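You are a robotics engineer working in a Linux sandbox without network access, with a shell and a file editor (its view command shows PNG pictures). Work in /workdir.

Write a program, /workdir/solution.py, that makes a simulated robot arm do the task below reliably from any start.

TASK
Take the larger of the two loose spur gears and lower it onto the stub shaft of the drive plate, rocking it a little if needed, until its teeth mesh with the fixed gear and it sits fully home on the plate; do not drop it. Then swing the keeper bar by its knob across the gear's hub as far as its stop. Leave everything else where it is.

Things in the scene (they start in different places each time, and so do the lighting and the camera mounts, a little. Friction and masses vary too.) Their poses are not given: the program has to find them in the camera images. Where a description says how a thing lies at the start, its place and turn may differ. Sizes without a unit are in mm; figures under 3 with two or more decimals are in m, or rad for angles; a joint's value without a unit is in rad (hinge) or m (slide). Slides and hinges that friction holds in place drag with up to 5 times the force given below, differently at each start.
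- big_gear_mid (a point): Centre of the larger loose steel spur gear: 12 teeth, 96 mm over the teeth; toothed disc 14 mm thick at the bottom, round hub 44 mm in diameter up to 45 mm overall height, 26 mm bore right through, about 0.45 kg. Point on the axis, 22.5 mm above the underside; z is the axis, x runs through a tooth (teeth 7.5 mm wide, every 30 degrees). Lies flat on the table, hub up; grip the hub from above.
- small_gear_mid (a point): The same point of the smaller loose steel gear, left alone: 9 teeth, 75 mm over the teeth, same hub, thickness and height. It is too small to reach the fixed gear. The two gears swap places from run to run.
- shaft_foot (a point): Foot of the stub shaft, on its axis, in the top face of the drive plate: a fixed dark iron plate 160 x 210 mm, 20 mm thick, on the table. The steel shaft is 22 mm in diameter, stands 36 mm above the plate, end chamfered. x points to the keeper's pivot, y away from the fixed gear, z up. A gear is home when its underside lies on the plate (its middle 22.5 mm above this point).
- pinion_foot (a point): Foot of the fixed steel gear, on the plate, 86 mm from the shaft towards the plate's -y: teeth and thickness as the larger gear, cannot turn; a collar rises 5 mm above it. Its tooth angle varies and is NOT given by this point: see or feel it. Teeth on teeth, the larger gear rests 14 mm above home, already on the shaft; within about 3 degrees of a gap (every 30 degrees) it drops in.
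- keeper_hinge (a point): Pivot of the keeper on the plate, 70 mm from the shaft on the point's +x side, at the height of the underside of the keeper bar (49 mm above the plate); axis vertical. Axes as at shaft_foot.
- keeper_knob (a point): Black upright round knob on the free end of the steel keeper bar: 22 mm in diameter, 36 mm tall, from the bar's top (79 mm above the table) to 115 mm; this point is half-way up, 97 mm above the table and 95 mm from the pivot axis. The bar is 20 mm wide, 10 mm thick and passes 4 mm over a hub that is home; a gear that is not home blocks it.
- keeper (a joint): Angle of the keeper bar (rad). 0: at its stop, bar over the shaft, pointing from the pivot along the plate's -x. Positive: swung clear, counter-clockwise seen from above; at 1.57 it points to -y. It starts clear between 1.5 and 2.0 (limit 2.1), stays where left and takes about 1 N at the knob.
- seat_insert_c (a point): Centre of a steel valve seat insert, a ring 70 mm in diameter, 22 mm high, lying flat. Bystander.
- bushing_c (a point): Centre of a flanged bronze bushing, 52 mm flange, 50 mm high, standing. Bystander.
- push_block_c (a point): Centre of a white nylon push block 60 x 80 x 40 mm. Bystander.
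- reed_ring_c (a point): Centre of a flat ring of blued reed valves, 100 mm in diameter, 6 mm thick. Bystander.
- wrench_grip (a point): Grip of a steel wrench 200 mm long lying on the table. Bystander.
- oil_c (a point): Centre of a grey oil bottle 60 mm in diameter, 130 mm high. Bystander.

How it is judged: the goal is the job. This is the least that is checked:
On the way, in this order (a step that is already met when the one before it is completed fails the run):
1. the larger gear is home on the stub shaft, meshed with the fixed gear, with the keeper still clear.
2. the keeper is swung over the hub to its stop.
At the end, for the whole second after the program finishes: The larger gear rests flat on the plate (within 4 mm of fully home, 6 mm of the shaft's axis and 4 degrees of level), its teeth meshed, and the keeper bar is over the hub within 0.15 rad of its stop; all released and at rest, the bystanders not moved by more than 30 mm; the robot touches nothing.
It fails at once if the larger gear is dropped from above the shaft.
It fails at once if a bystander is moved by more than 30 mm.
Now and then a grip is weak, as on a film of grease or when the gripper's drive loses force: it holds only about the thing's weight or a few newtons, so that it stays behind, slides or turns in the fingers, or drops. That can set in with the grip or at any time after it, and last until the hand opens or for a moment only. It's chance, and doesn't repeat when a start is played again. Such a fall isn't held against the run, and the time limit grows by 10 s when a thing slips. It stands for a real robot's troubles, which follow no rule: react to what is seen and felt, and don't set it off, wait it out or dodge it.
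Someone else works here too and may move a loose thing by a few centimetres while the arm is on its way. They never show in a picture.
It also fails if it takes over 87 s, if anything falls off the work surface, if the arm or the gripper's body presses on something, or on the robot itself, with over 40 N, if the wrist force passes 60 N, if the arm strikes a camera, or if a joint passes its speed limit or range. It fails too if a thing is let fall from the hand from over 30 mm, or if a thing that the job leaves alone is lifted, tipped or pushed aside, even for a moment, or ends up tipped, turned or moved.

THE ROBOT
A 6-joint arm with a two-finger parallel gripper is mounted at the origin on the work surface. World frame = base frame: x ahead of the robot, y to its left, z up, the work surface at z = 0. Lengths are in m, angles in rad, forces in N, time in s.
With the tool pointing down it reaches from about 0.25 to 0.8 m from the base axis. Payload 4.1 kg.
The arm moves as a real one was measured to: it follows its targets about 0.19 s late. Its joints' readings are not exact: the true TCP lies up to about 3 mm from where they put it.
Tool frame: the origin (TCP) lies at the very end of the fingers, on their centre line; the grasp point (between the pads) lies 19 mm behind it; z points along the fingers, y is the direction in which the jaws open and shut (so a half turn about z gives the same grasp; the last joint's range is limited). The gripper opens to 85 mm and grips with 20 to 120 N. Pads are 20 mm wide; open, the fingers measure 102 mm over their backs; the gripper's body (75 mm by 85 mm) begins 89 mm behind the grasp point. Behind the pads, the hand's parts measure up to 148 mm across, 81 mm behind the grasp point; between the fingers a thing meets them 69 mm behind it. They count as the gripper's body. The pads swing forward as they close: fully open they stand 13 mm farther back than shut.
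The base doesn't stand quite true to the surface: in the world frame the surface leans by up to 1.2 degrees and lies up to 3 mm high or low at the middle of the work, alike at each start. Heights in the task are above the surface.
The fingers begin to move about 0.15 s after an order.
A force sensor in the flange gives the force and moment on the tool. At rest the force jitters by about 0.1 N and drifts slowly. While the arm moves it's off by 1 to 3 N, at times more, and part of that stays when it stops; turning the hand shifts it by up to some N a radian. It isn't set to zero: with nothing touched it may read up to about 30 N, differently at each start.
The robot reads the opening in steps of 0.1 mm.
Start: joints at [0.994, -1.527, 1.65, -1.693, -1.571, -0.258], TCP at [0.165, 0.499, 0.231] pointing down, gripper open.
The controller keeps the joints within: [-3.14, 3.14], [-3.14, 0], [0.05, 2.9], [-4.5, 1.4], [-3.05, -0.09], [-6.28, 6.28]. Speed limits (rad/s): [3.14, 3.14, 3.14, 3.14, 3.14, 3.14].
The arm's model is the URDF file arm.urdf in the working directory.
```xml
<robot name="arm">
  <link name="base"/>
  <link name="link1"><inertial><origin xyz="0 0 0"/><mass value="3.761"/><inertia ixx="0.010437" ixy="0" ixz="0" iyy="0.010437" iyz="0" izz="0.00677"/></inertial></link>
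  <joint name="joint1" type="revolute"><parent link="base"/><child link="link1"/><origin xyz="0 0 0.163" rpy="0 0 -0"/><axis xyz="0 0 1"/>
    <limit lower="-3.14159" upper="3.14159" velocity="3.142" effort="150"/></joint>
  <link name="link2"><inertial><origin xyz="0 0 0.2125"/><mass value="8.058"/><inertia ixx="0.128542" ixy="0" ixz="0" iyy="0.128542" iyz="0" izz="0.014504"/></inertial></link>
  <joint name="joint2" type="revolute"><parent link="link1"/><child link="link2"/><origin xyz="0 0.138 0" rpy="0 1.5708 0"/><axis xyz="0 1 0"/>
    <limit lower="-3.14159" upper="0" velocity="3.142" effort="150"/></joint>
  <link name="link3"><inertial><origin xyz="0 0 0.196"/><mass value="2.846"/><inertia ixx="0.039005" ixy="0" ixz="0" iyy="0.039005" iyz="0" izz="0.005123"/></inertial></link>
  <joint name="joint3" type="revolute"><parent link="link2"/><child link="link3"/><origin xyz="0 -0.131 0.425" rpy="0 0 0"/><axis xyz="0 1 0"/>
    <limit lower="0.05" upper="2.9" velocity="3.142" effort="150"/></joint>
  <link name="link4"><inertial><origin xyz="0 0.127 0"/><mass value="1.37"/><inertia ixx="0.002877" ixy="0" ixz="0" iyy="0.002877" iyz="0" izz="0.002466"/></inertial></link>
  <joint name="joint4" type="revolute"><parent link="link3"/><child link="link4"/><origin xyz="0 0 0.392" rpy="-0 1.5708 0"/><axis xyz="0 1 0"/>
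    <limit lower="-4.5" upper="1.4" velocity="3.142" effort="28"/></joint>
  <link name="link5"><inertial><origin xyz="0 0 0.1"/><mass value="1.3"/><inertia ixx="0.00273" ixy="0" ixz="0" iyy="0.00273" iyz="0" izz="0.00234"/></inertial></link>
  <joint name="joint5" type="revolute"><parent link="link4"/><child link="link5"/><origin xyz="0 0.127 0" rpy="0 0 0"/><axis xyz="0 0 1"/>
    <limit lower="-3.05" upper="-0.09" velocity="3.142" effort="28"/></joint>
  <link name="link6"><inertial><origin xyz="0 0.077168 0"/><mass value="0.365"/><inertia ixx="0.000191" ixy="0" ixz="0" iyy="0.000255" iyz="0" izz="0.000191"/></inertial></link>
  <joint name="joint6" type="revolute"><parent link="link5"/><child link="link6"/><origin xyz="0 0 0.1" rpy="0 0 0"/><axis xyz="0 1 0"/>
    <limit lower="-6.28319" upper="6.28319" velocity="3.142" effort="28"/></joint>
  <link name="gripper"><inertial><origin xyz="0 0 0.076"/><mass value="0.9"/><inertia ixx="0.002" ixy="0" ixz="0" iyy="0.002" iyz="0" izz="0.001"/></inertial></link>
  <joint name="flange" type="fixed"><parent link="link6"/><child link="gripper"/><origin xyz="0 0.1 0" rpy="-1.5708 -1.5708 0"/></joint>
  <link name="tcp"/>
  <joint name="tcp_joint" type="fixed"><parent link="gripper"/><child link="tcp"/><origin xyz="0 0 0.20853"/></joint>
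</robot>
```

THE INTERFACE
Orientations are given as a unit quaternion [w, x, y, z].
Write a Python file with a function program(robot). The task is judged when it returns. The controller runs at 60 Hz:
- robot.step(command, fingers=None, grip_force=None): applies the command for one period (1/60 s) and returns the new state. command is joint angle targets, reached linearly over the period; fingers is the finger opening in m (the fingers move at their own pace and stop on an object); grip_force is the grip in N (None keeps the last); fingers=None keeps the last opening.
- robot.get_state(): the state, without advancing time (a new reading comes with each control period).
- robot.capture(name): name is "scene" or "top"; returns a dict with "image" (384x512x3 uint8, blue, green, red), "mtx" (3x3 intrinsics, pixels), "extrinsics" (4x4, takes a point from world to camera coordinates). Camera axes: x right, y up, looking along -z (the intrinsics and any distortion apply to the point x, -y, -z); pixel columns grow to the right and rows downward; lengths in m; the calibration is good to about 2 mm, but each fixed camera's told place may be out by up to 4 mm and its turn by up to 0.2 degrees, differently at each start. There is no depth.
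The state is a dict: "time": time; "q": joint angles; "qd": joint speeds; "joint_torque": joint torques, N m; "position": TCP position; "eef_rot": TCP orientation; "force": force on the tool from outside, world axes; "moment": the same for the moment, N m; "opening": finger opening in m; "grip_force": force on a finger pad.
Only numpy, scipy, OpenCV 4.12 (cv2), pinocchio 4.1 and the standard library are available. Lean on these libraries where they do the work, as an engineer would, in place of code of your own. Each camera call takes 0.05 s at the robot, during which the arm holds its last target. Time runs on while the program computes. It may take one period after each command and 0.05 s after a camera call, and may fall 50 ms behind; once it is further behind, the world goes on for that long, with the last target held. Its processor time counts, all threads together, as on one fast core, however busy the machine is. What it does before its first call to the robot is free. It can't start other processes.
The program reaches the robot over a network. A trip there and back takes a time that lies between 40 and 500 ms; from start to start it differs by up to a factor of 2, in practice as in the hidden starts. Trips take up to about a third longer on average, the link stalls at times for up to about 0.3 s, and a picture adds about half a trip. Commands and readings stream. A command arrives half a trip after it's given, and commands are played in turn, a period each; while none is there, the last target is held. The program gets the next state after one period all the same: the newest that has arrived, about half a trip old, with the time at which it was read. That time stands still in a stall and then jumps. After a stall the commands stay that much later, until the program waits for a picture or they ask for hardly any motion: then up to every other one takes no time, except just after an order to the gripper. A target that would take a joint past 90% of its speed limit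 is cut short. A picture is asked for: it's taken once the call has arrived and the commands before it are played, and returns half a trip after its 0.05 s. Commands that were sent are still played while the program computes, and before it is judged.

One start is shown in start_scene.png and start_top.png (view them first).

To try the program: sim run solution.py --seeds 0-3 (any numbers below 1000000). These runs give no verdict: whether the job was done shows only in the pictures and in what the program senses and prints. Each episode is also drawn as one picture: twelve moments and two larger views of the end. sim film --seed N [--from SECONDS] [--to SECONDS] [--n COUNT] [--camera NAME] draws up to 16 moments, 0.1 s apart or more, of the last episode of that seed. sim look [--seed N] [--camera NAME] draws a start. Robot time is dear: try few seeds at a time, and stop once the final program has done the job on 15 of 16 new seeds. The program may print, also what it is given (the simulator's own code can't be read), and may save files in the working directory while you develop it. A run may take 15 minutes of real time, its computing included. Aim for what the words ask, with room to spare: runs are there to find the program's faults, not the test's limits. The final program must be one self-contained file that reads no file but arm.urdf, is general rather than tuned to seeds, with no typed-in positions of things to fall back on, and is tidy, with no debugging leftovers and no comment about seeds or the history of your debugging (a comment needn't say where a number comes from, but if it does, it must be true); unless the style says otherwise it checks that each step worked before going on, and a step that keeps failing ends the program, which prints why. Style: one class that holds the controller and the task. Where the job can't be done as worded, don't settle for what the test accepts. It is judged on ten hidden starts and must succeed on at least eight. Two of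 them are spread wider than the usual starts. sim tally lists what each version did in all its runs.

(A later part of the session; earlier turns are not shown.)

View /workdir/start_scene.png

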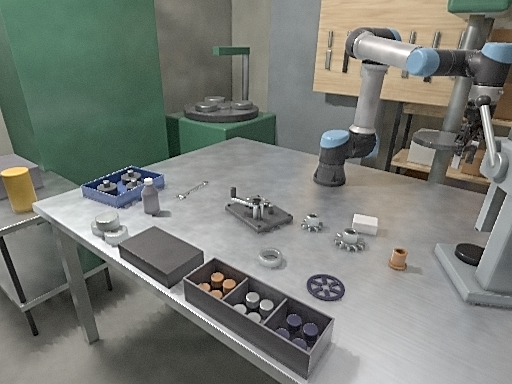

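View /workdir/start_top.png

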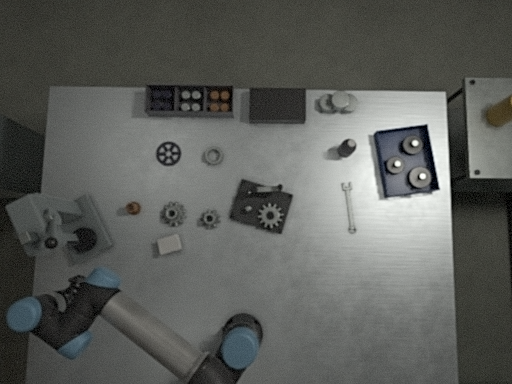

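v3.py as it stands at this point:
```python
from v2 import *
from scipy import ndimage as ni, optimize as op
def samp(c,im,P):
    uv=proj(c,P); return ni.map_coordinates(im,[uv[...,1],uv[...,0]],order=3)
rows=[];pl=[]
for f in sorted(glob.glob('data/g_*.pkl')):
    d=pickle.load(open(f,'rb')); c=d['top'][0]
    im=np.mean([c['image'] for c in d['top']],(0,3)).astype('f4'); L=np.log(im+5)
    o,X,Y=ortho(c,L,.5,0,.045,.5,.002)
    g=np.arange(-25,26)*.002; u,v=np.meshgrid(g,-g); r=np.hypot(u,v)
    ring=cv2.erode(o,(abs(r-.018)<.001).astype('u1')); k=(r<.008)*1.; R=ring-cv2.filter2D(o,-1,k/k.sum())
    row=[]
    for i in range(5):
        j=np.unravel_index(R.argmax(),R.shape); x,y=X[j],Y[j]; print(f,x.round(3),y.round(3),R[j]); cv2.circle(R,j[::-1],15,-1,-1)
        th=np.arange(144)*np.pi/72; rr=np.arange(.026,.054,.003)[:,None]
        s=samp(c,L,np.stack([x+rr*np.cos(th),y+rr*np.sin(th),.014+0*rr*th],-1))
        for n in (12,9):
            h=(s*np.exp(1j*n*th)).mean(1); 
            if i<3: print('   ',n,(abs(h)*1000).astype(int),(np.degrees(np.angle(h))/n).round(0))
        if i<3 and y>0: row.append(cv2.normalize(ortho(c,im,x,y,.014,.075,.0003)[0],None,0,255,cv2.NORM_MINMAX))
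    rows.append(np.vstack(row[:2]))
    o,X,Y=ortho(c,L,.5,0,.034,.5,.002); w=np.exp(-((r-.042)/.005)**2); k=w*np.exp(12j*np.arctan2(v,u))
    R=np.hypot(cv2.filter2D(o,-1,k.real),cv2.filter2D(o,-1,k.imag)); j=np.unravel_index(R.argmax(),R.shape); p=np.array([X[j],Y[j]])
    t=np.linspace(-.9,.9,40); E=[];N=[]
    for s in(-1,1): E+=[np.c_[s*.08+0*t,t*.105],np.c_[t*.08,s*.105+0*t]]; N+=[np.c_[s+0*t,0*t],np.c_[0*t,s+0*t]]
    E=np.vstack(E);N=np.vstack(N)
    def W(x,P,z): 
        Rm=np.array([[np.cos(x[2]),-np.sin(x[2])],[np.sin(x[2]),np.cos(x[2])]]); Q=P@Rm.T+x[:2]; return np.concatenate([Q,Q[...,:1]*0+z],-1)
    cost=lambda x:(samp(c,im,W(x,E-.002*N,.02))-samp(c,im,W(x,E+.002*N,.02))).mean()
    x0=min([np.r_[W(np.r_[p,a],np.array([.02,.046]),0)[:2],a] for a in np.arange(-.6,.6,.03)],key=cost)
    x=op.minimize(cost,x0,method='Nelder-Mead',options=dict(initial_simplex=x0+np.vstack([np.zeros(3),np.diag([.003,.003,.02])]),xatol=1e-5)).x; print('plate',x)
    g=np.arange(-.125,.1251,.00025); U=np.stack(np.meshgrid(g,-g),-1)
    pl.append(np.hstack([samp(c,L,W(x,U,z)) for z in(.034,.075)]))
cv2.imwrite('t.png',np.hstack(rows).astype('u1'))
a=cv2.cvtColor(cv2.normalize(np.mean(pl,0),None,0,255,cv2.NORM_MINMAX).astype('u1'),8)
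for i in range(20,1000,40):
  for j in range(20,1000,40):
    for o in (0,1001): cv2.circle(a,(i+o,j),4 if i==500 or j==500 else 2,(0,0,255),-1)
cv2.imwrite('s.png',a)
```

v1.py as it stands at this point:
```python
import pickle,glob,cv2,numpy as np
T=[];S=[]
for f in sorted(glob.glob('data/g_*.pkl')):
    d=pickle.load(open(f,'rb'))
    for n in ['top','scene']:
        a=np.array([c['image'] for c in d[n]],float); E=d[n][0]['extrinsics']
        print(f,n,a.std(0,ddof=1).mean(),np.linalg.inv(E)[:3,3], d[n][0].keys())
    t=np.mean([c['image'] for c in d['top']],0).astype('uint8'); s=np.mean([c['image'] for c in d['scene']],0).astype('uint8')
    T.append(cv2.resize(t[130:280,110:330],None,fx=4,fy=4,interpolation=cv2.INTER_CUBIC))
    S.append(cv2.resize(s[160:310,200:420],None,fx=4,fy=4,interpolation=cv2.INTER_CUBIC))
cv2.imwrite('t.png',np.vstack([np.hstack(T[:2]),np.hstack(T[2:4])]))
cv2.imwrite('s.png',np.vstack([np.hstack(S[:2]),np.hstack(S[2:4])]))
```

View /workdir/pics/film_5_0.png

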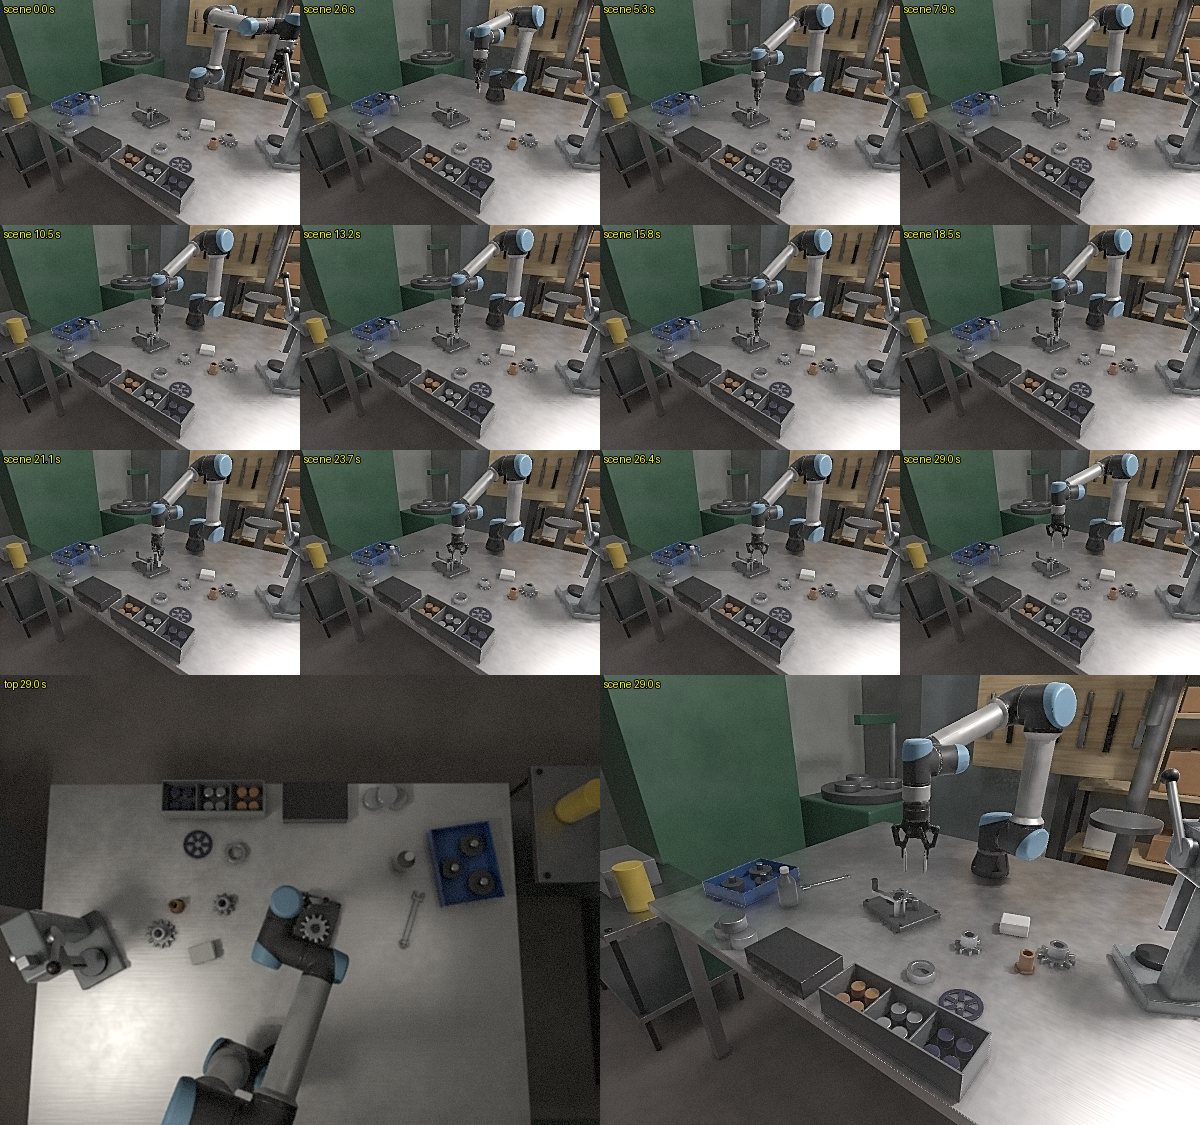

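```bash
cd /workdir; cat > solution.py <<'E'
"""Fit the larger spur gear on the drive plate's shaft and close the keeper.

The top camera gives places and tooth angles. Its calibration is coarser than
the bore's clearance, so the fingers gauge the shaft by touch and centre the
gear in the hand before it is carried over.

The tool always points down. A pose is [x, y, z, yaw] of the TCP, where yaw is
the direction in which the jaws open. Units: m, rad, N, s.
"""
from collections import deque

import cv2
import numpy as np
import pinocchio as pin
from scipy.interpolate import BPoly
from scipy.ndimage import map_coordinates
from scipy.optimize import minimize

DT = 1 / 60
UP = np.array([0.0, 0.0, 1.0, 0.0])

# The larger gear.
TEETH = 12
PITCH = 2 * np.pi / TEETH
DISC_HEIGHT = 0.014
HUB_HEIGHT = 0.045
HUB_WIDTH = 0.044

# The drive plate: places from the shaft's foot, heights from the table.
PLATE_HALF = np.array([0.080, 0.105])
PLATE_MIDDLE = np.array([0.025, -0.042])
PINION = np.array([0.0, -0.086])
PIVOT = np.array([0.070, 0.0])
CLEAR_SIDE = np.array([-0.035, 0.120])
PLATE_TOP = 0.020
SHAFT_LENGTH = 0.036
SHAFT_WIDTH = 0.022
BAR_TOP = 0.079
KNOB_TOP = 0.115
KNOB_ARM = 0.095
KNOB_WIDTH = 0.022

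# Handling.
LOOKOUT = np.array([0.27, 0.10])  # hand drawn back, out of the top camera's view
TRAVEL_HEIGHT = 0.150
CARRY_HEIGHT = 0.085              # of the gear's underside
GRIP_FORCE = 20.0                 # low, so that a jammed gear slides in the pads
HUB_LOOSE = 0.054                 # opening that frees the hub and spans the disc
DISC_GAP = 0.002                  # from the fingertips to the disc while holding
TOUCH_SPEED = 0.004
TOUCH_FORCE = 3.5
ROCKING = np.radians([0, 4, -4, 8, -8, 12, -12, 15])


def unit(angle):
    return np.stack([np.cos(angle), np.sin(angle)], axis=-1)


def wrap(angle, period):
    return (angle + period / 2) % period - period / 2


def place(frame, points):
    """World xy of points given in the planar frame [x, y, yaw]."""
    axes = unit(frame[2] + np.array([0, np.pi / 2]))
    return frame[:2] + np.asarray(points) @ axes


def grid(xs, ys):
    return np.stack(np.meshgrid(xs, ys), axis=-1)


class GearFitter:
    """Controller and task. A step that does not work raises RuntimeError."""

    # The ground searched in the top view, and a filter window at the same scale.
    AREA = grid(np.arange(0.15, 0.87, 0.002), np.arange(-0.60, 0.60, 0.002))
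    WINDOW = grid(*[np.arange(-26, 27) * 0.002] * 2) @ np.array([1, 1j])

    def __init__(self, robot):
        self.model = pin.buildModelFromUrdf("arm.urdf")
        self.data = self.model.createData()
        self.tcp = self.model.getFrameId("tcp")
        self.robot = robot
        self.state = robot.get_state()
        self.q = np.array(self.state["q"])
        pin.framesForwardKinematics(self.model, self.data, self.q)
        tool = self.data.oMf[self.tcp]
        yaw = np.arctan2(tool.rotation[1, 1], tool.rotation[0, 1])
        self.pose = np.r_[tool.translation, yaw]
        self.fingers = 0.085
        self.forces = deque([self.state["force"]], maxlen=6)
        self.stale = 0            # periods since the last new reading
        self.backlog = 0          # commands that a stall has left in the queue
        self.plate = None         # shaft's foot [x, y, yaw] as the camera sees it
        self.shift = np.zeros(2)  # from the camera's xy to the arm's
        self.table = 0.0          # height of the table under the plate
        self.mesh_angle = None    # tooth angle at which the gear drops in
        self.keeper = None        # keeper angle, None when it must be seen again

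    # ------------------------------------------------------------------ motion

    def step(self, pose=None):
        """Command a pose, or the last one again, for one period."""
        if pose is not None:
            self.pose = np.array(pose, float)
            c, s = unit(self.pose[3])
            goal = pin.SE3(np.array([[-s, c, 0], [c, s, 0], [0, 0, -1]]), self.pose[:3])
            for _ in range(3):
                pin.framesForwardKinematics(self.model, self.data, self.q)
                error = pin.log6(self.data.oMf[self.tcp].actInv(goal)).vector
                jacobian = pin.computeFrameJacobian(self.model, self.data, self.q, self.tcp)
                self.q = self.q + np.linalg.solve(jacobian, error)
        before = self.state["time"]
        self.state = self.robot.step(self.q, self.fingers, GRIP_FORCE)
        self.forces.append(self.state["force"])
        self.stale = self.stale + 1 if self.state["time"] == before else 0
        self.backlog = self.backlog + 1 if self.stale > 1 else max(self.backlog - 1, 0)

    def wait(self, seconds, until=lambda: False):
        """Hold still for a time (stalls not counted) or until a condition holds."""
        while seconds > 0 and not until():
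            self.step()
            seconds -= 0 if self.backlog else DT

    def lag(self):
        return np.linalg.norm(self.state["position"] - self.pose[:3])

    def settle(self):
        """Let the arm arrive; return the force read at rest."""
        self.wait(1.0, lambda: np.abs(self.state["q"] - self.q).max() < 0.002
                  and self.lag() < 0.0003)
        self.wait(0.1)
        return np.mean(self.forces, axis=0)

    def follow(self, path, seconds):
        """Run through path(0..1) with minimum-jerk timing."""
        for u in np.linspace(0, 1, int(seconds / DT) + 2)[1:]:
            self.step(path(u ** 3 * (10 - 15 * u + 6 * u * u)))

    def move(self, *poses, acceleration=1.2):
        """Go to the last pose along the Bezier curve that the others shape."""
        points = np.array([self.pose, *poses])
        length = np.linalg.norm(np.diff(points[:, :3], axis=0), axis=1).sum()
        turn = np.ptp(points[:, 3]) + np.ptp(np.arctan2(points[:, 1], points[:, 0]))
        seconds = max(np.sqrt(5.8 * length / acceleration), 0.9 * turn, np.sqrt(turn))
        self.follow(BPoly(points[:, None, :], [0, 1]), seconds)

    def move_z(self, z, **options):
        self.move(self.pose + UP * (z - self.pose[2]), **options)

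    def turn(self, angle):
        self.move(self.pose + [0, 0, 0, angle])

    def jaws_along(self, direction):
        """The nearest yaw with the jaws in a direction, not winding the wrist up."""
        yaw = self.pose[3] + wrap(direction - self.pose[3], np.pi)
        return yaw - np.pi * np.sign(yaw) if abs(yaw) > 2.6 else yaw

    def travel(self, xy, direction=None, fingers=None):
        """Rise above everything on the table, then go across."""
        if self.pose[2] < TRAVEL_HEIGHT:
            self.move_z(TRAVEL_HEIGHT)
        if fingers is not None:
            self.fingers = fingers
        yaw = self.pose[3] if direction is None else self.jaws_along(direction)
        self.move([*xy, TRAVEL_HEIGHT, yaw])

    def lower(self, z, speed=TOUCH_SPEED, limit=TOUCH_FORCE, rest=None):
        """Go down to z. On touching, back off and return the height; else None.

        The target never leads the arm by much and pauses while the link stalls,
        which bounds how hard the hand can press before it learns of a contact.
        """
        rest = self.settle() if rest is None else rest
        deadline = self.state["time"] + 3 * abs(self.pose[2] - z) / speed + 3
        while self.state["position"][2] > z + 0.0003:
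            if self.state["force"][2] - rest[2] > limit:
                touched = self.state["position"][2]
                self.step(self.pose + UP * (touched + 0.001 - self.pose[2]))
                return touched
            if self.state["time"] > deadline:
                raise RuntimeError("the arm does not follow on the way down")
            advance = not self.backlog and self.state["position"][2] - self.pose[2] < 0.3 * speed
            self.step(self.pose - UP * advance * np.clip(self.pose[2] - z + 0.0003, 0, speed * DT))
        return None

    def open(self, width):
        self.fingers = width
        self.wait(1.5, lambda: abs(self.state["opening"] - width) < 0.001)

    def holds(self, width):
        return abs(self.state["opening"] - width) < 0.004

    def grip(self, width, name):
        """Close on a thing of known width and check that it is there."""
        self.fingers = width - 0.012
        self.wait(1.2, lambda: self.state["grip_force"] > 0.7 * GRIP_FORCE)
        self.wait(0.15)
        if not self.holds(width):
            raise RuntimeError(f"the fingers closed to {self.state['opening'] * 1e3:.0f} mm, "
                               f"not on the {name}")

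    # ------------------------------------------------------------------ vision

    def look(self, camera, frames=3):
        """A view whose image is the log brightness of a few averaged frames."""
        shots = [self.robot.capture(camera) for _ in range(frames)]
        grey = sum(cv2.cvtColor(shot["image"].astype(np.float32), cv2.COLOR_BGR2GRAY)
                   for shot in shots)
        return dict(shots[0], image=np.log(grey / frames + 5))

    @staticmethod
    def project(view, xy, z):
        """Pixels of points on the level plane at height z."""
        m = view["mtx"] @ np.diag([1, -1, -1]) @ view["extrinsics"][:3]
        homography = np.c_[m[:, :2], m[:, 2] * z + m[:, 3]]
        return cv2.perspectiveTransform(xy.reshape(1, -1, 2), homography).reshape(xy.shape)

    def sample(self, view, xy, z):
        pixels = self.project(view, xy, z)
        return map_coordinates(view["image"], [pixels[..., 1], pixels[..., 0]],
                               order=1, mode="nearest")

    def harmonics(self, view, centre, z, radii):
        """Fourier series of the brightness round circles, as [radius, order]."""
        circles = centre + radii[:, None, None] * unit(np.arange(144) * np.pi / 72)
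        return np.fft.ifft(self.sample(view, circles, z), axis=1)

    def find_plate(self, view):
        """Find the fixed gear by its teeth, then fit the plate's outline round it."""
        teeth_top = PLATE_TOP + DISC_HEIGHT
        flat = self.sample(view, self.AREA, teeth_top)
        ring = np.exp(-((np.abs(self.WINDOW) - 0.042) / 0.005) ** 2)
        kernel = ring / ring.sum() * np.exp(1j * TEETH * np.angle(self.WINDOW))
        ripple = np.hypot(cv2.filter2D(flat, -1, kernel.real), cv2.filter2D(flat, -1, kernel.imag))
        pinion = self.AREA.reshape(-1, 2)[ripple.argmax()]

        normals = unit(np.arange(4) * np.pi / 2)[:, None]
        along = np.linspace(-0.9, 0.9, 40)[:, None] * normals[..., ::-1]
        edges = PLATE_MIDDLE + (normals + along) * PLATE_HALF
        probes = np.array([edges - 0.002 * normals, edges + 0.002 * normals])

        def cost(frame):
            inside, outside = self.sample(view, place(frame, probes), PLATE_TOP)
            return float(np.mean(inside - outside))

        guess = min((np.r_[place(np.r_[pinion, yaw], -PINION), yaw]
                     for yaw in np.arange(-np.pi, np.pi, 0.03)), key=cost)
        simplex = guess + np.vstack([np.zeros(3), np.diag([0.002, 0.002, 0.02])])
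        fit = minimize(cost, guess, method="Nelder-Mead", options={"initial_simplex": simplex})
        if ripple.max() < 0.1 or fit.fun > -0.1:
            raise RuntimeError("the drive plate is not in sight")
        self.plate = fit.x
        series = self.harmonics(view, place(self.plate, PINION), teeth_top,
                                np.linspace(0.038, 0.046, 5))
        tooth = np.angle(series[:, TEETH].sum()) / TEETH
        # A gap of the loose gear mirrors a fixed tooth across the line of contact.
        self.mesh_angle = 2 * self.plate[2] - tooth + PITCH / 2

    def find_keeper(self, view):
        """Find the angle at which a bright bar ends in a dark knob."""
        pivot = place(self.plate, PIVOT)
        reach = np.linspace(0.018, 0.072, 19)
        bar, sides = grid(reach, [-0.006, 0, 0.006]), grid(reach, [-0.014, 0.014])
        knob = [KNOB_ARM, 0] + 0.006 * unit(np.arange(8) * np.pi / 4)

        def score(angle):
            frame = np.r_[pivot, self.plate[2] + np.pi + angle]
            bright = np.percentile(self.sample(view, place(frame, bar), BAR_TOP), 20)
            return (2 * bright - self.sample(view, place(frame, sides), BAR_TOP).mean()
                    - self.sample(view, place(frame, knob), KNOB_TOP).mean())

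        angle = max(np.arange(0, 2.12, 0.02), key=score)
        if score(angle) < 0.4:
            raise RuntimeError("the keeper is not in sight")
        self.keeper = angle

    def find_gear(self, view):
        """Place and tooth angle of the dark bore that has twelve teeth round it."""
        flat = self.sample(view, self.AREA, HUB_HEIGHT)
        radius = np.abs(self.WINDOW)
        rim, bore = np.abs(radius - 0.018) < 0.001, radius < 0.008
        depth = cv2.erode(flat, rim.astype(np.uint8)) - cv2.filter2D(flat, -1, bore / bore.sum())
        depth[np.linalg.norm(self.AREA - place(self.plate, PINION), axis=2) < 0.015] = 0
        peaks = (depth > 0.25) & (depth == cv2.dilate(depth, np.ones((21, 21))))
        candidates = []
        for centre in self.AREA[peaks]:
            spot = self.WINDOW[radius < 0.016]
            for _ in range(3):
                points = centre + np.c_[spot.real, spot.imag]
                light = np.exp(self.sample(view, points, HUB_HEIGHT))
                darkness = np.maximum(np.percentile(light, 70) - light, 1e-6)
                centre = np.average(points, axis=0, weights=darkness)
            series = self.harmonics(view, centre, DISC_HEIGHT, np.linspace(0.033, 0.049, 9))
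            power = np.linalg.norm(series, axis=0)
            # Whatever the light, the gaps are darker than the teeth at their roots.
            tooth = np.angle(series[:3, TEETH].sum()) / TEETH
            candidates.append((power[TEETH] / power[[8, 9, 10, 14, 15, 16]].mean(), *centre, tooth))
        clarity, x, y, tooth = max(candidates, default=np.zeros(4))
        if clarity < 2.5:
            raise RuntimeError("the larger gear is not in sight")
        return np.array([x, y]), tooth

    def still_there(self, before, xy):
        """Whether the scene camera shows the gear where an earlier view did."""
        now = self.look("scene", 2)
        rim = xy + 0.048 * unit(np.arange(12) * PITCH)
        pixels = np.vstack([self.project(now, rim, 0.0), self.project(now, xy, HUB_HEIGHT + 0.01)])
        left, top, width, height = cv2.boundingRect(pixels.astype(np.float32))
        middle, margin = (left + (width - 1) / 2, top + (height - 1) / 2), 20

        def detail(view, border):
            patch = cv2.getRectSubPix(view["image"] - cv2.GaussianBlur(view["image"], (0, 0), 2.5),
                                      (width + 2 * border, height + 2 * border), middle)
            return cv2.GaussianBlur(patch, (0, 0), 0.6)

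        match = cv2.matchTemplate(detail(now, margin), detail(before, 0), cv2.TM_CCOEFF_NORMED)
        _, likeness, _, peak = cv2.minMaxLoc(match)
        return likeness > 0.6 and np.abs(np.subtract(peak, margin)).max() <= 1

    # -------------------------------------------------------------------- task

    def on_plate(self, point=(0, 0)):
        """The arm's xy for a point of the plate; the shaft by default."""
        return place(self.plate, point) + self.shift

    @staticmethod
    def setback(opening):
        """How far the fingertips stand behind the TCP at an opening."""
        return 0.013 * (opening / 0.085) ** 2.3

    def survey(self):
        view = self.look("top")
        self.find_plate(view)
        self.find_keeper(view)

    def gauge_shaft(self):
        """Touch the shaft's top, then its side in two directions."""
        top = PLATE_TOP + SHAFT_LENGTH
        self.travel(self.on_plate(), self.plate[2] + np.pi / 4, fingers=0.0)
        self.move_z(top + 0.012)
        touched = self.lower(top - 0.012)
        if touched is None:
            raise RuntimeError("the shaft's top was not felt")
        self.table = touched - top
        self.move_z(touched + 0.003)
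        self.open(0.050)
        if self.lower(touched - 0.016, 0.03, 6.0) is not None:
            raise RuntimeError("the fingers do not pass down beside the shaft")
        offset = self.shaft_offset()
        self.turn(np.pi / 2)
        self.shift = self.shift + offset + self.shaft_offset()

    def shaft_offset(self):
        """Close slowly until a pad meets the shaft: its offset along the jaws."""
        self.fingers = 0.044
        rest = self.settle()
        jaws = unit(self.pose[3])
        for _ in range(int(5 / DT)):
            push = (self.state["force"] - rest)[:2] @ jaws
            play = (self.state["opening"] - SHAFT_WIDTH) / 2
            if play < -0.002:
                break
            if abs(push) > 1.5 or self.state["grip_force"] > 3:
                self.open(0.050)
                return -np.sign(push) * max(play + 0.0002, 0) * jaws
            if not self.backlog:
                self.fingers = max(self.fingers - 0.018 * DT, self.state["opening"] - 0.005)
            self.step()
        raise RuntimeError("the shaft was not felt between the fingers")

    def reach_gear(self):
        """Bring the open hand over the gear; return its tooth angle.

        The hand hides the gear from above, so on arrival the scene camera checks
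        that nobody has moved it. Returns None if the gear is on the shaft.
        """
        for _ in range(4):
            side = self.look("scene", 2)
            xy, tooth = self.find_gear(self.look("top"))
            if np.linalg.norm(xy - self.plate[:2]) < 0.012:
                self.travel(self.on_plate(), self.plate[2] + np.pi / 2, fingers=HUB_LOOSE)
                return None
            sight = xy - np.linalg.inv(side["extrinsics"])[:2, 3]
            self.travel(xy + self.shift, np.arctan2(sight[1], sight[0]) + np.pi / 2, fingers=0.070)
            self.move_z(self.table + HUB_HEIGHT + 0.018)
            self.settle()
            if self.still_there(side, xy):
                return tooth
            print("The gear has been moved; looking again.")
            self.withdraw()
        raise RuntimeError("the gear does not stay in one place")

    def touch_disc(self, lowest):
        """Feel for the disc with the fingers round the hub; return the underside's height."""
        reach = DISC_HEIGHT - self.setback(HUB_LOOSE)
        touched = self.lower(lowest + reach)
        if touched is None:
            raise RuntimeError("the gear's disc was not felt")
        return touched - reach

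    def holding_z(self, underside):
        """TCP height at which the hand holds a gear whose underside is so high."""
        return underside + DISC_HEIGHT + DISC_GAP - self.setback(HUB_WIDTH)

    def grip_hub(self, underside):
        self.move_z(self.holding_z(underside))
        self.settle()
        self.grip(HUB_WIDTH, "hub")

    def check_gear_held(self):
        if not self.holds(HUB_WIDTH):
            raise RuntimeError("the gear slipped out of the fingers")

    def pick_gear(self):
        """Pinch the hub one way and grip it crosswise, which centres it; then lift."""
        self.move_z(self.holding_z(self.table + 0.009))
        self.settle()
        self.grip(HUB_WIDTH, "hub")
        self.open(0.064)
        self.turn(-np.copysign(np.pi / 2, self.pose[3]))
        self.fingers = HUB_LOOSE
        self.wait(0.2)
        underside = self.touch_disc(self.table - 0.015)
        self.grip_hub(underside)
        self.move_z(self.holding_z(self.table + CARRY_HEIGHT), acceleration=0.5)
        self.wait(0.2)
        self.check_gear_held()

    def carry_gear(self, tooth):
        """Come over the shaft from the side away from the keeper, teeth lined up."""
        # Jaws towards the fixed gear: a load on the teeth cannot swivel the hub.
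        yaw = self.jaws_along(self.plate[2] + np.pi / 2)
        yaw += wrap(self.mesh_angle - tooth - (yaw - self.pose[3]), PITCH)
        z = self.pose[2]
        self.move([*self.on_plate(CLEAR_SIDE), z, (self.pose[3] + yaw) / 2],
                  [*self.on_plate(), z, yaw], acceleration=0.8)

    def sink_gear(self):
        """Lower the held gear until it rests; return how far above home that seems."""
        home = self.holding_z(self.table + PLATE_TOP)
        rest = self.settle()
        for height, speed in ((SHAFT_LENGTH + 0.002, 0.025), (DISC_HEIGHT + 0.002, 0.010),
                              (-0.005, TOUCH_SPEED)):
            self.check_gear_held()
            touched = self.lower(home + height, speed, 7.0, rest)
            if touched is not None:
                self.check_gear_held()
                return touched - home
        raise RuntimeError("the gear met nothing where the plate should be")

    def rock_gear(self):
        """Try turns to either side for as long as teeth land on teeth."""
        start = self.pose[3]
        for angle in ROCKING:
            self.turn(start + angle - self.pose[3])
            height = self.sink_gear()
            if height > SHAFT_LENGTH - 0.006:
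                raise RuntimeError("the gear does not go on the shaft")
            if abs(height - DISC_HEIGHT) > 0.003:
                return

    def fit_gear(self):
        home = self.table + PLATE_TOP
        tooth = self.reach_gear()
        if tooth is None:
            self.move_z(self.holding_z(home + DISC_HEIGHT + 0.004))
        else:
            self.pick_gear()
            self.carry_gear(tooth)
            self.rock_gear()
        for _ in range(3):
            # The gear may have slid in the pads, so its height is felt afresh.
            self.open(HUB_LOOSE)
            underside = self.touch_disc(home - 0.004)
            if underside < home + 0.0025:
                return
            self.grip_hub(underside)
            self.rock_gear()
        raise RuntimeError("the teeth do not mesh")

    def close_keeper(self):
        """Hold the knob, jaws across the bar, and swing it until the stop is felt."""
        if self.keeper is None:
            self.withdraw()
            self.find_keeper(self.look("top"))
        start, self.keeper = self.keeper, None

        def knob(angle):
            return self.on_plate(PIVOT - KNOB_ARM * unit(angle))

        self.travel(knob(start), self.plate[2] + start + np.pi / 2, fingers=0.048)
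        self.move_z(self.table + KNOB_TOP + 0.004)
        if self.lower(self.table + BAR_TOP + 0.010, 0.04, 6.0) is not None:
            raise RuntimeError("the fingers do not pass down beside the knob")
        self.grip(KNOB_WIDTH, "knob")
        z, yaw = self.pose[2:]

        def swung(angle):
            return [*knob(angle), z, yaw + angle - start]

        angle = 0.07
        self.follow(lambda u: swung(start + u * (angle - start)), 1 + 1.2 * start)
        rest = self.settle()
        onward = unit(self.plate[2] + np.pi / 2)
        while (rest - self.state["force"])[:2] @ onward < 7.0:
            if angle < -0.1:
                raise RuntimeError("the keeper's stop was not felt")
            angle -= 0 if self.backlog else 0.06 * DT
            self.step(swung(angle))
        miss = np.linalg.norm(self.state["position"][:2] - knob(0.0))
        self.move(swung(angle + 0.025))
        if miss > 0.006 or not self.holds(KNOB_WIDTH):
            raise RuntimeError("the keeper stayed short of its stop")
        self.open(0.048)
        self.move_z(TRAVEL_HEIGHT + 0.02)
        self.settle()

    def withdraw(self):
        """Let go and draw the hand back so that the cameras see the work."""
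        self.open(max(self.state["opening"], HUB_LOOSE))
        self.travel(LOOKOUT)
        self.settle()

    def run(self):
        for name, action, tries in (("Finding the plate", self.survey, 3),
                                    ("Gauging the shaft", self.gauge_shaft, 2),
                                    ("Fitting the gear", self.fit_gear, 4),
                                    ("Closing the keeper", self.close_keeper, 3)):
            for _ in range(tries):
                try:
                    action()
                    break
                except RuntimeError as trouble:
                    print(f"{name}: {trouble}.")
                    self.withdraw()
            else:
                print(f"{name} failed {tries} times; stopping.")
                return
        print("The gear is home and the keeper is at its stop.")


def program(robot):
    GearFitter(robot).run()
E
cat > addon.py <<'E'

import pickle
def program(robot):
    np.set_printoptions(precision=4,suppress=True,linewidth=200)
    g=GearFitter(robot); log=[]; pics=[]; tag=['']; ev=[]
    st=g.step
    def step(p=None):
        st(p); log.append(dict(g.state,cmd=g.pose,f=g.fingers,tag=tag[-1],bl=g.backlog))
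    g.step=step
    lk=g.look
    def look(c,n=3):
        v=lk(c,n); pics.append((c,g.state['time'],v)); return v
    g.look=look
    def wrapm(n):
        f=getattr(g,n)
        def w(*a,**k):
            tag.append(n); r='EXC'; i=len(log)
            try: r=f(*a,**k); return r
            finally:
                tag.pop(); x=r
                if n=='touch_disc' and r!='EXC': x=r-g.table
                if n=='gauge_shaft': x=np.r_[g.shift,g.table]
                if n=='survey': x=np.r_[g.plate,g.keeper]
                if n=='find_gear' and r!='EXC': x=np.r_[r]
                if isinstance(x,float): x=round(float(x),4)
                ev.append((n,g.state['time'],x)); print('%.1f'%g.state['time'],n,x)
        setattr(g,n,w)
    for n in 'survey gauge_shaft find_gear still_there touch_disc pick_gear sink_gear close_keeper'.split(): wrapm(n)
    try: g.run()
    finally:
        name='data/r_%d_%d.pkl'%(int(abs(pics[0][2]['extrinsics'][0,3])*1e6),len(log)); print(name)
        pickle.dump((log,pics,ev),open(name,'wb'))
E
cat > go.sh <<'E'
cat solution.py addon.py > dev.py; sim run dev.py --seeds $1
E
cat > tv.py <<'E'
import pickle,glob,time,numpy as np, solution as S
class R:
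    def __init__(s,d): s.d=d; s.i=0
    def get_state(s): return s.d['state']
    def capture(s,n): s.i+=1; return s.d[n][s.i%3]
for f in sorted(glob.glob('data/g_*.pkl')):
    g=S.GearFitter(R(pickle.load(open(f,'rb')))); t=time.time(); g.survey(); t1=time.time(); r=g.find_gear(g.look('top'))
    print(g.plate,g.keeper,r,t1-t,time.time()-t1,g.still_there(g.look('scene',1),r[0]))
E
python3 tv.py && time sh go.sh 0-1
```

```text
[ 0.57371974 -0.01855486  0.263868  ] 1.76 (array([0.43040332, 0.21324332]), np.float32(-0.021343105)) 0.08163022994995117 0.04434609413146973 True
[ 0.45312272 -0.14365702  0.05996652] 1.84 (array([0.65449853, 0.21533932]), np.float32(0.02141083)) 0.06858420372009277 0.03443336486816406 True
[ 0.47387762 -0.03362588 -0.28612178] 1.74 (array([0.43572902, 0.3942579 ]), np.float32(0.07148475)) 0.0627901554107666 0.03457355499267578 True
[ 0.41352977 -0.23425357 -0.2408656 ] 1.6400000000000001 (array([0.53423296, 0.29961248]), np.float32(-0.063153334)) 0.0664820671081543 0.036482810974121094 True
seed 0: ran (40.49 s)
  peaks (forces smoothed over 0.04 s; joint_speed as a share of its limit): {'wrist_N': 24.76, 'joint_speed': 0.71}
  printed:
    0.0 survey [ 0.4739 -0.0336 -0.2861  1.74  ]
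    14.3 gauge_shaft [ 0.0033 -0.0009  0.0007]
    14.3 find_gear [0.4358 0.3942 0.0705]
    18.5 still_there True
    26.6 touch_disc 0.0003
    29.1 pick_gear None
    34.0 sink_gear 0.0368
    Fitting the gear: the gear does not go on the shaft.
    36.6 find_gear EXC
    Fitting the gear: the larger gear is not in sight.
    37.4 find_gear EXC
    Fitting the gear: the larger gear is not in sight.
    38.3 find_gear EXC
    Fitting the gear: the larger gear is not in sight.
    Fitting the gear failed 4 times; stopping.
    data/r_62720_2130.pkl
seed 1: ran (38.45 s)
  peaks (forces smoothed over 0.04 s; joint_speed as a share of its limit): {'wrist_N': 28.26, 'joint_speed': 0.66}
  printed:
    0.0 survey [ 0.5737 -0.0186  0.2639  1.76  ]
    13.5 gauge_shaft [-0.0034  0.0055  0.0019]
    13.5 find_gear [ 0.4302  0.2134 -0.0189]
    17.4 still_there True
    25.3 touch_disc -0.0009
    27.6 pick_gear None
    31.8 sink_gear 0.0418
    Fitting the gear: the gear does not go on the shaft.
    34.6 find_gear EXC
    Fitting the gear: the larger gear is not in sight.
    35.4 find_gear EXC
    Fitting the gear: the larger gear is not in sight.
    36.3 find_gear EXC
    Fitting the gear: the larger gear is not in sight.
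    Fitting the gear failed 4 times; stopping.
    data/r_41440_2014.pkl
seed 0 drawn, picture: /workdir/pics/film_7_0.png
seed 1 drawn, picture: /workdir/pics/film_7_1.png
2 run

real	0m56.250s
user	0m0.024s
sys	0m0.010s
```

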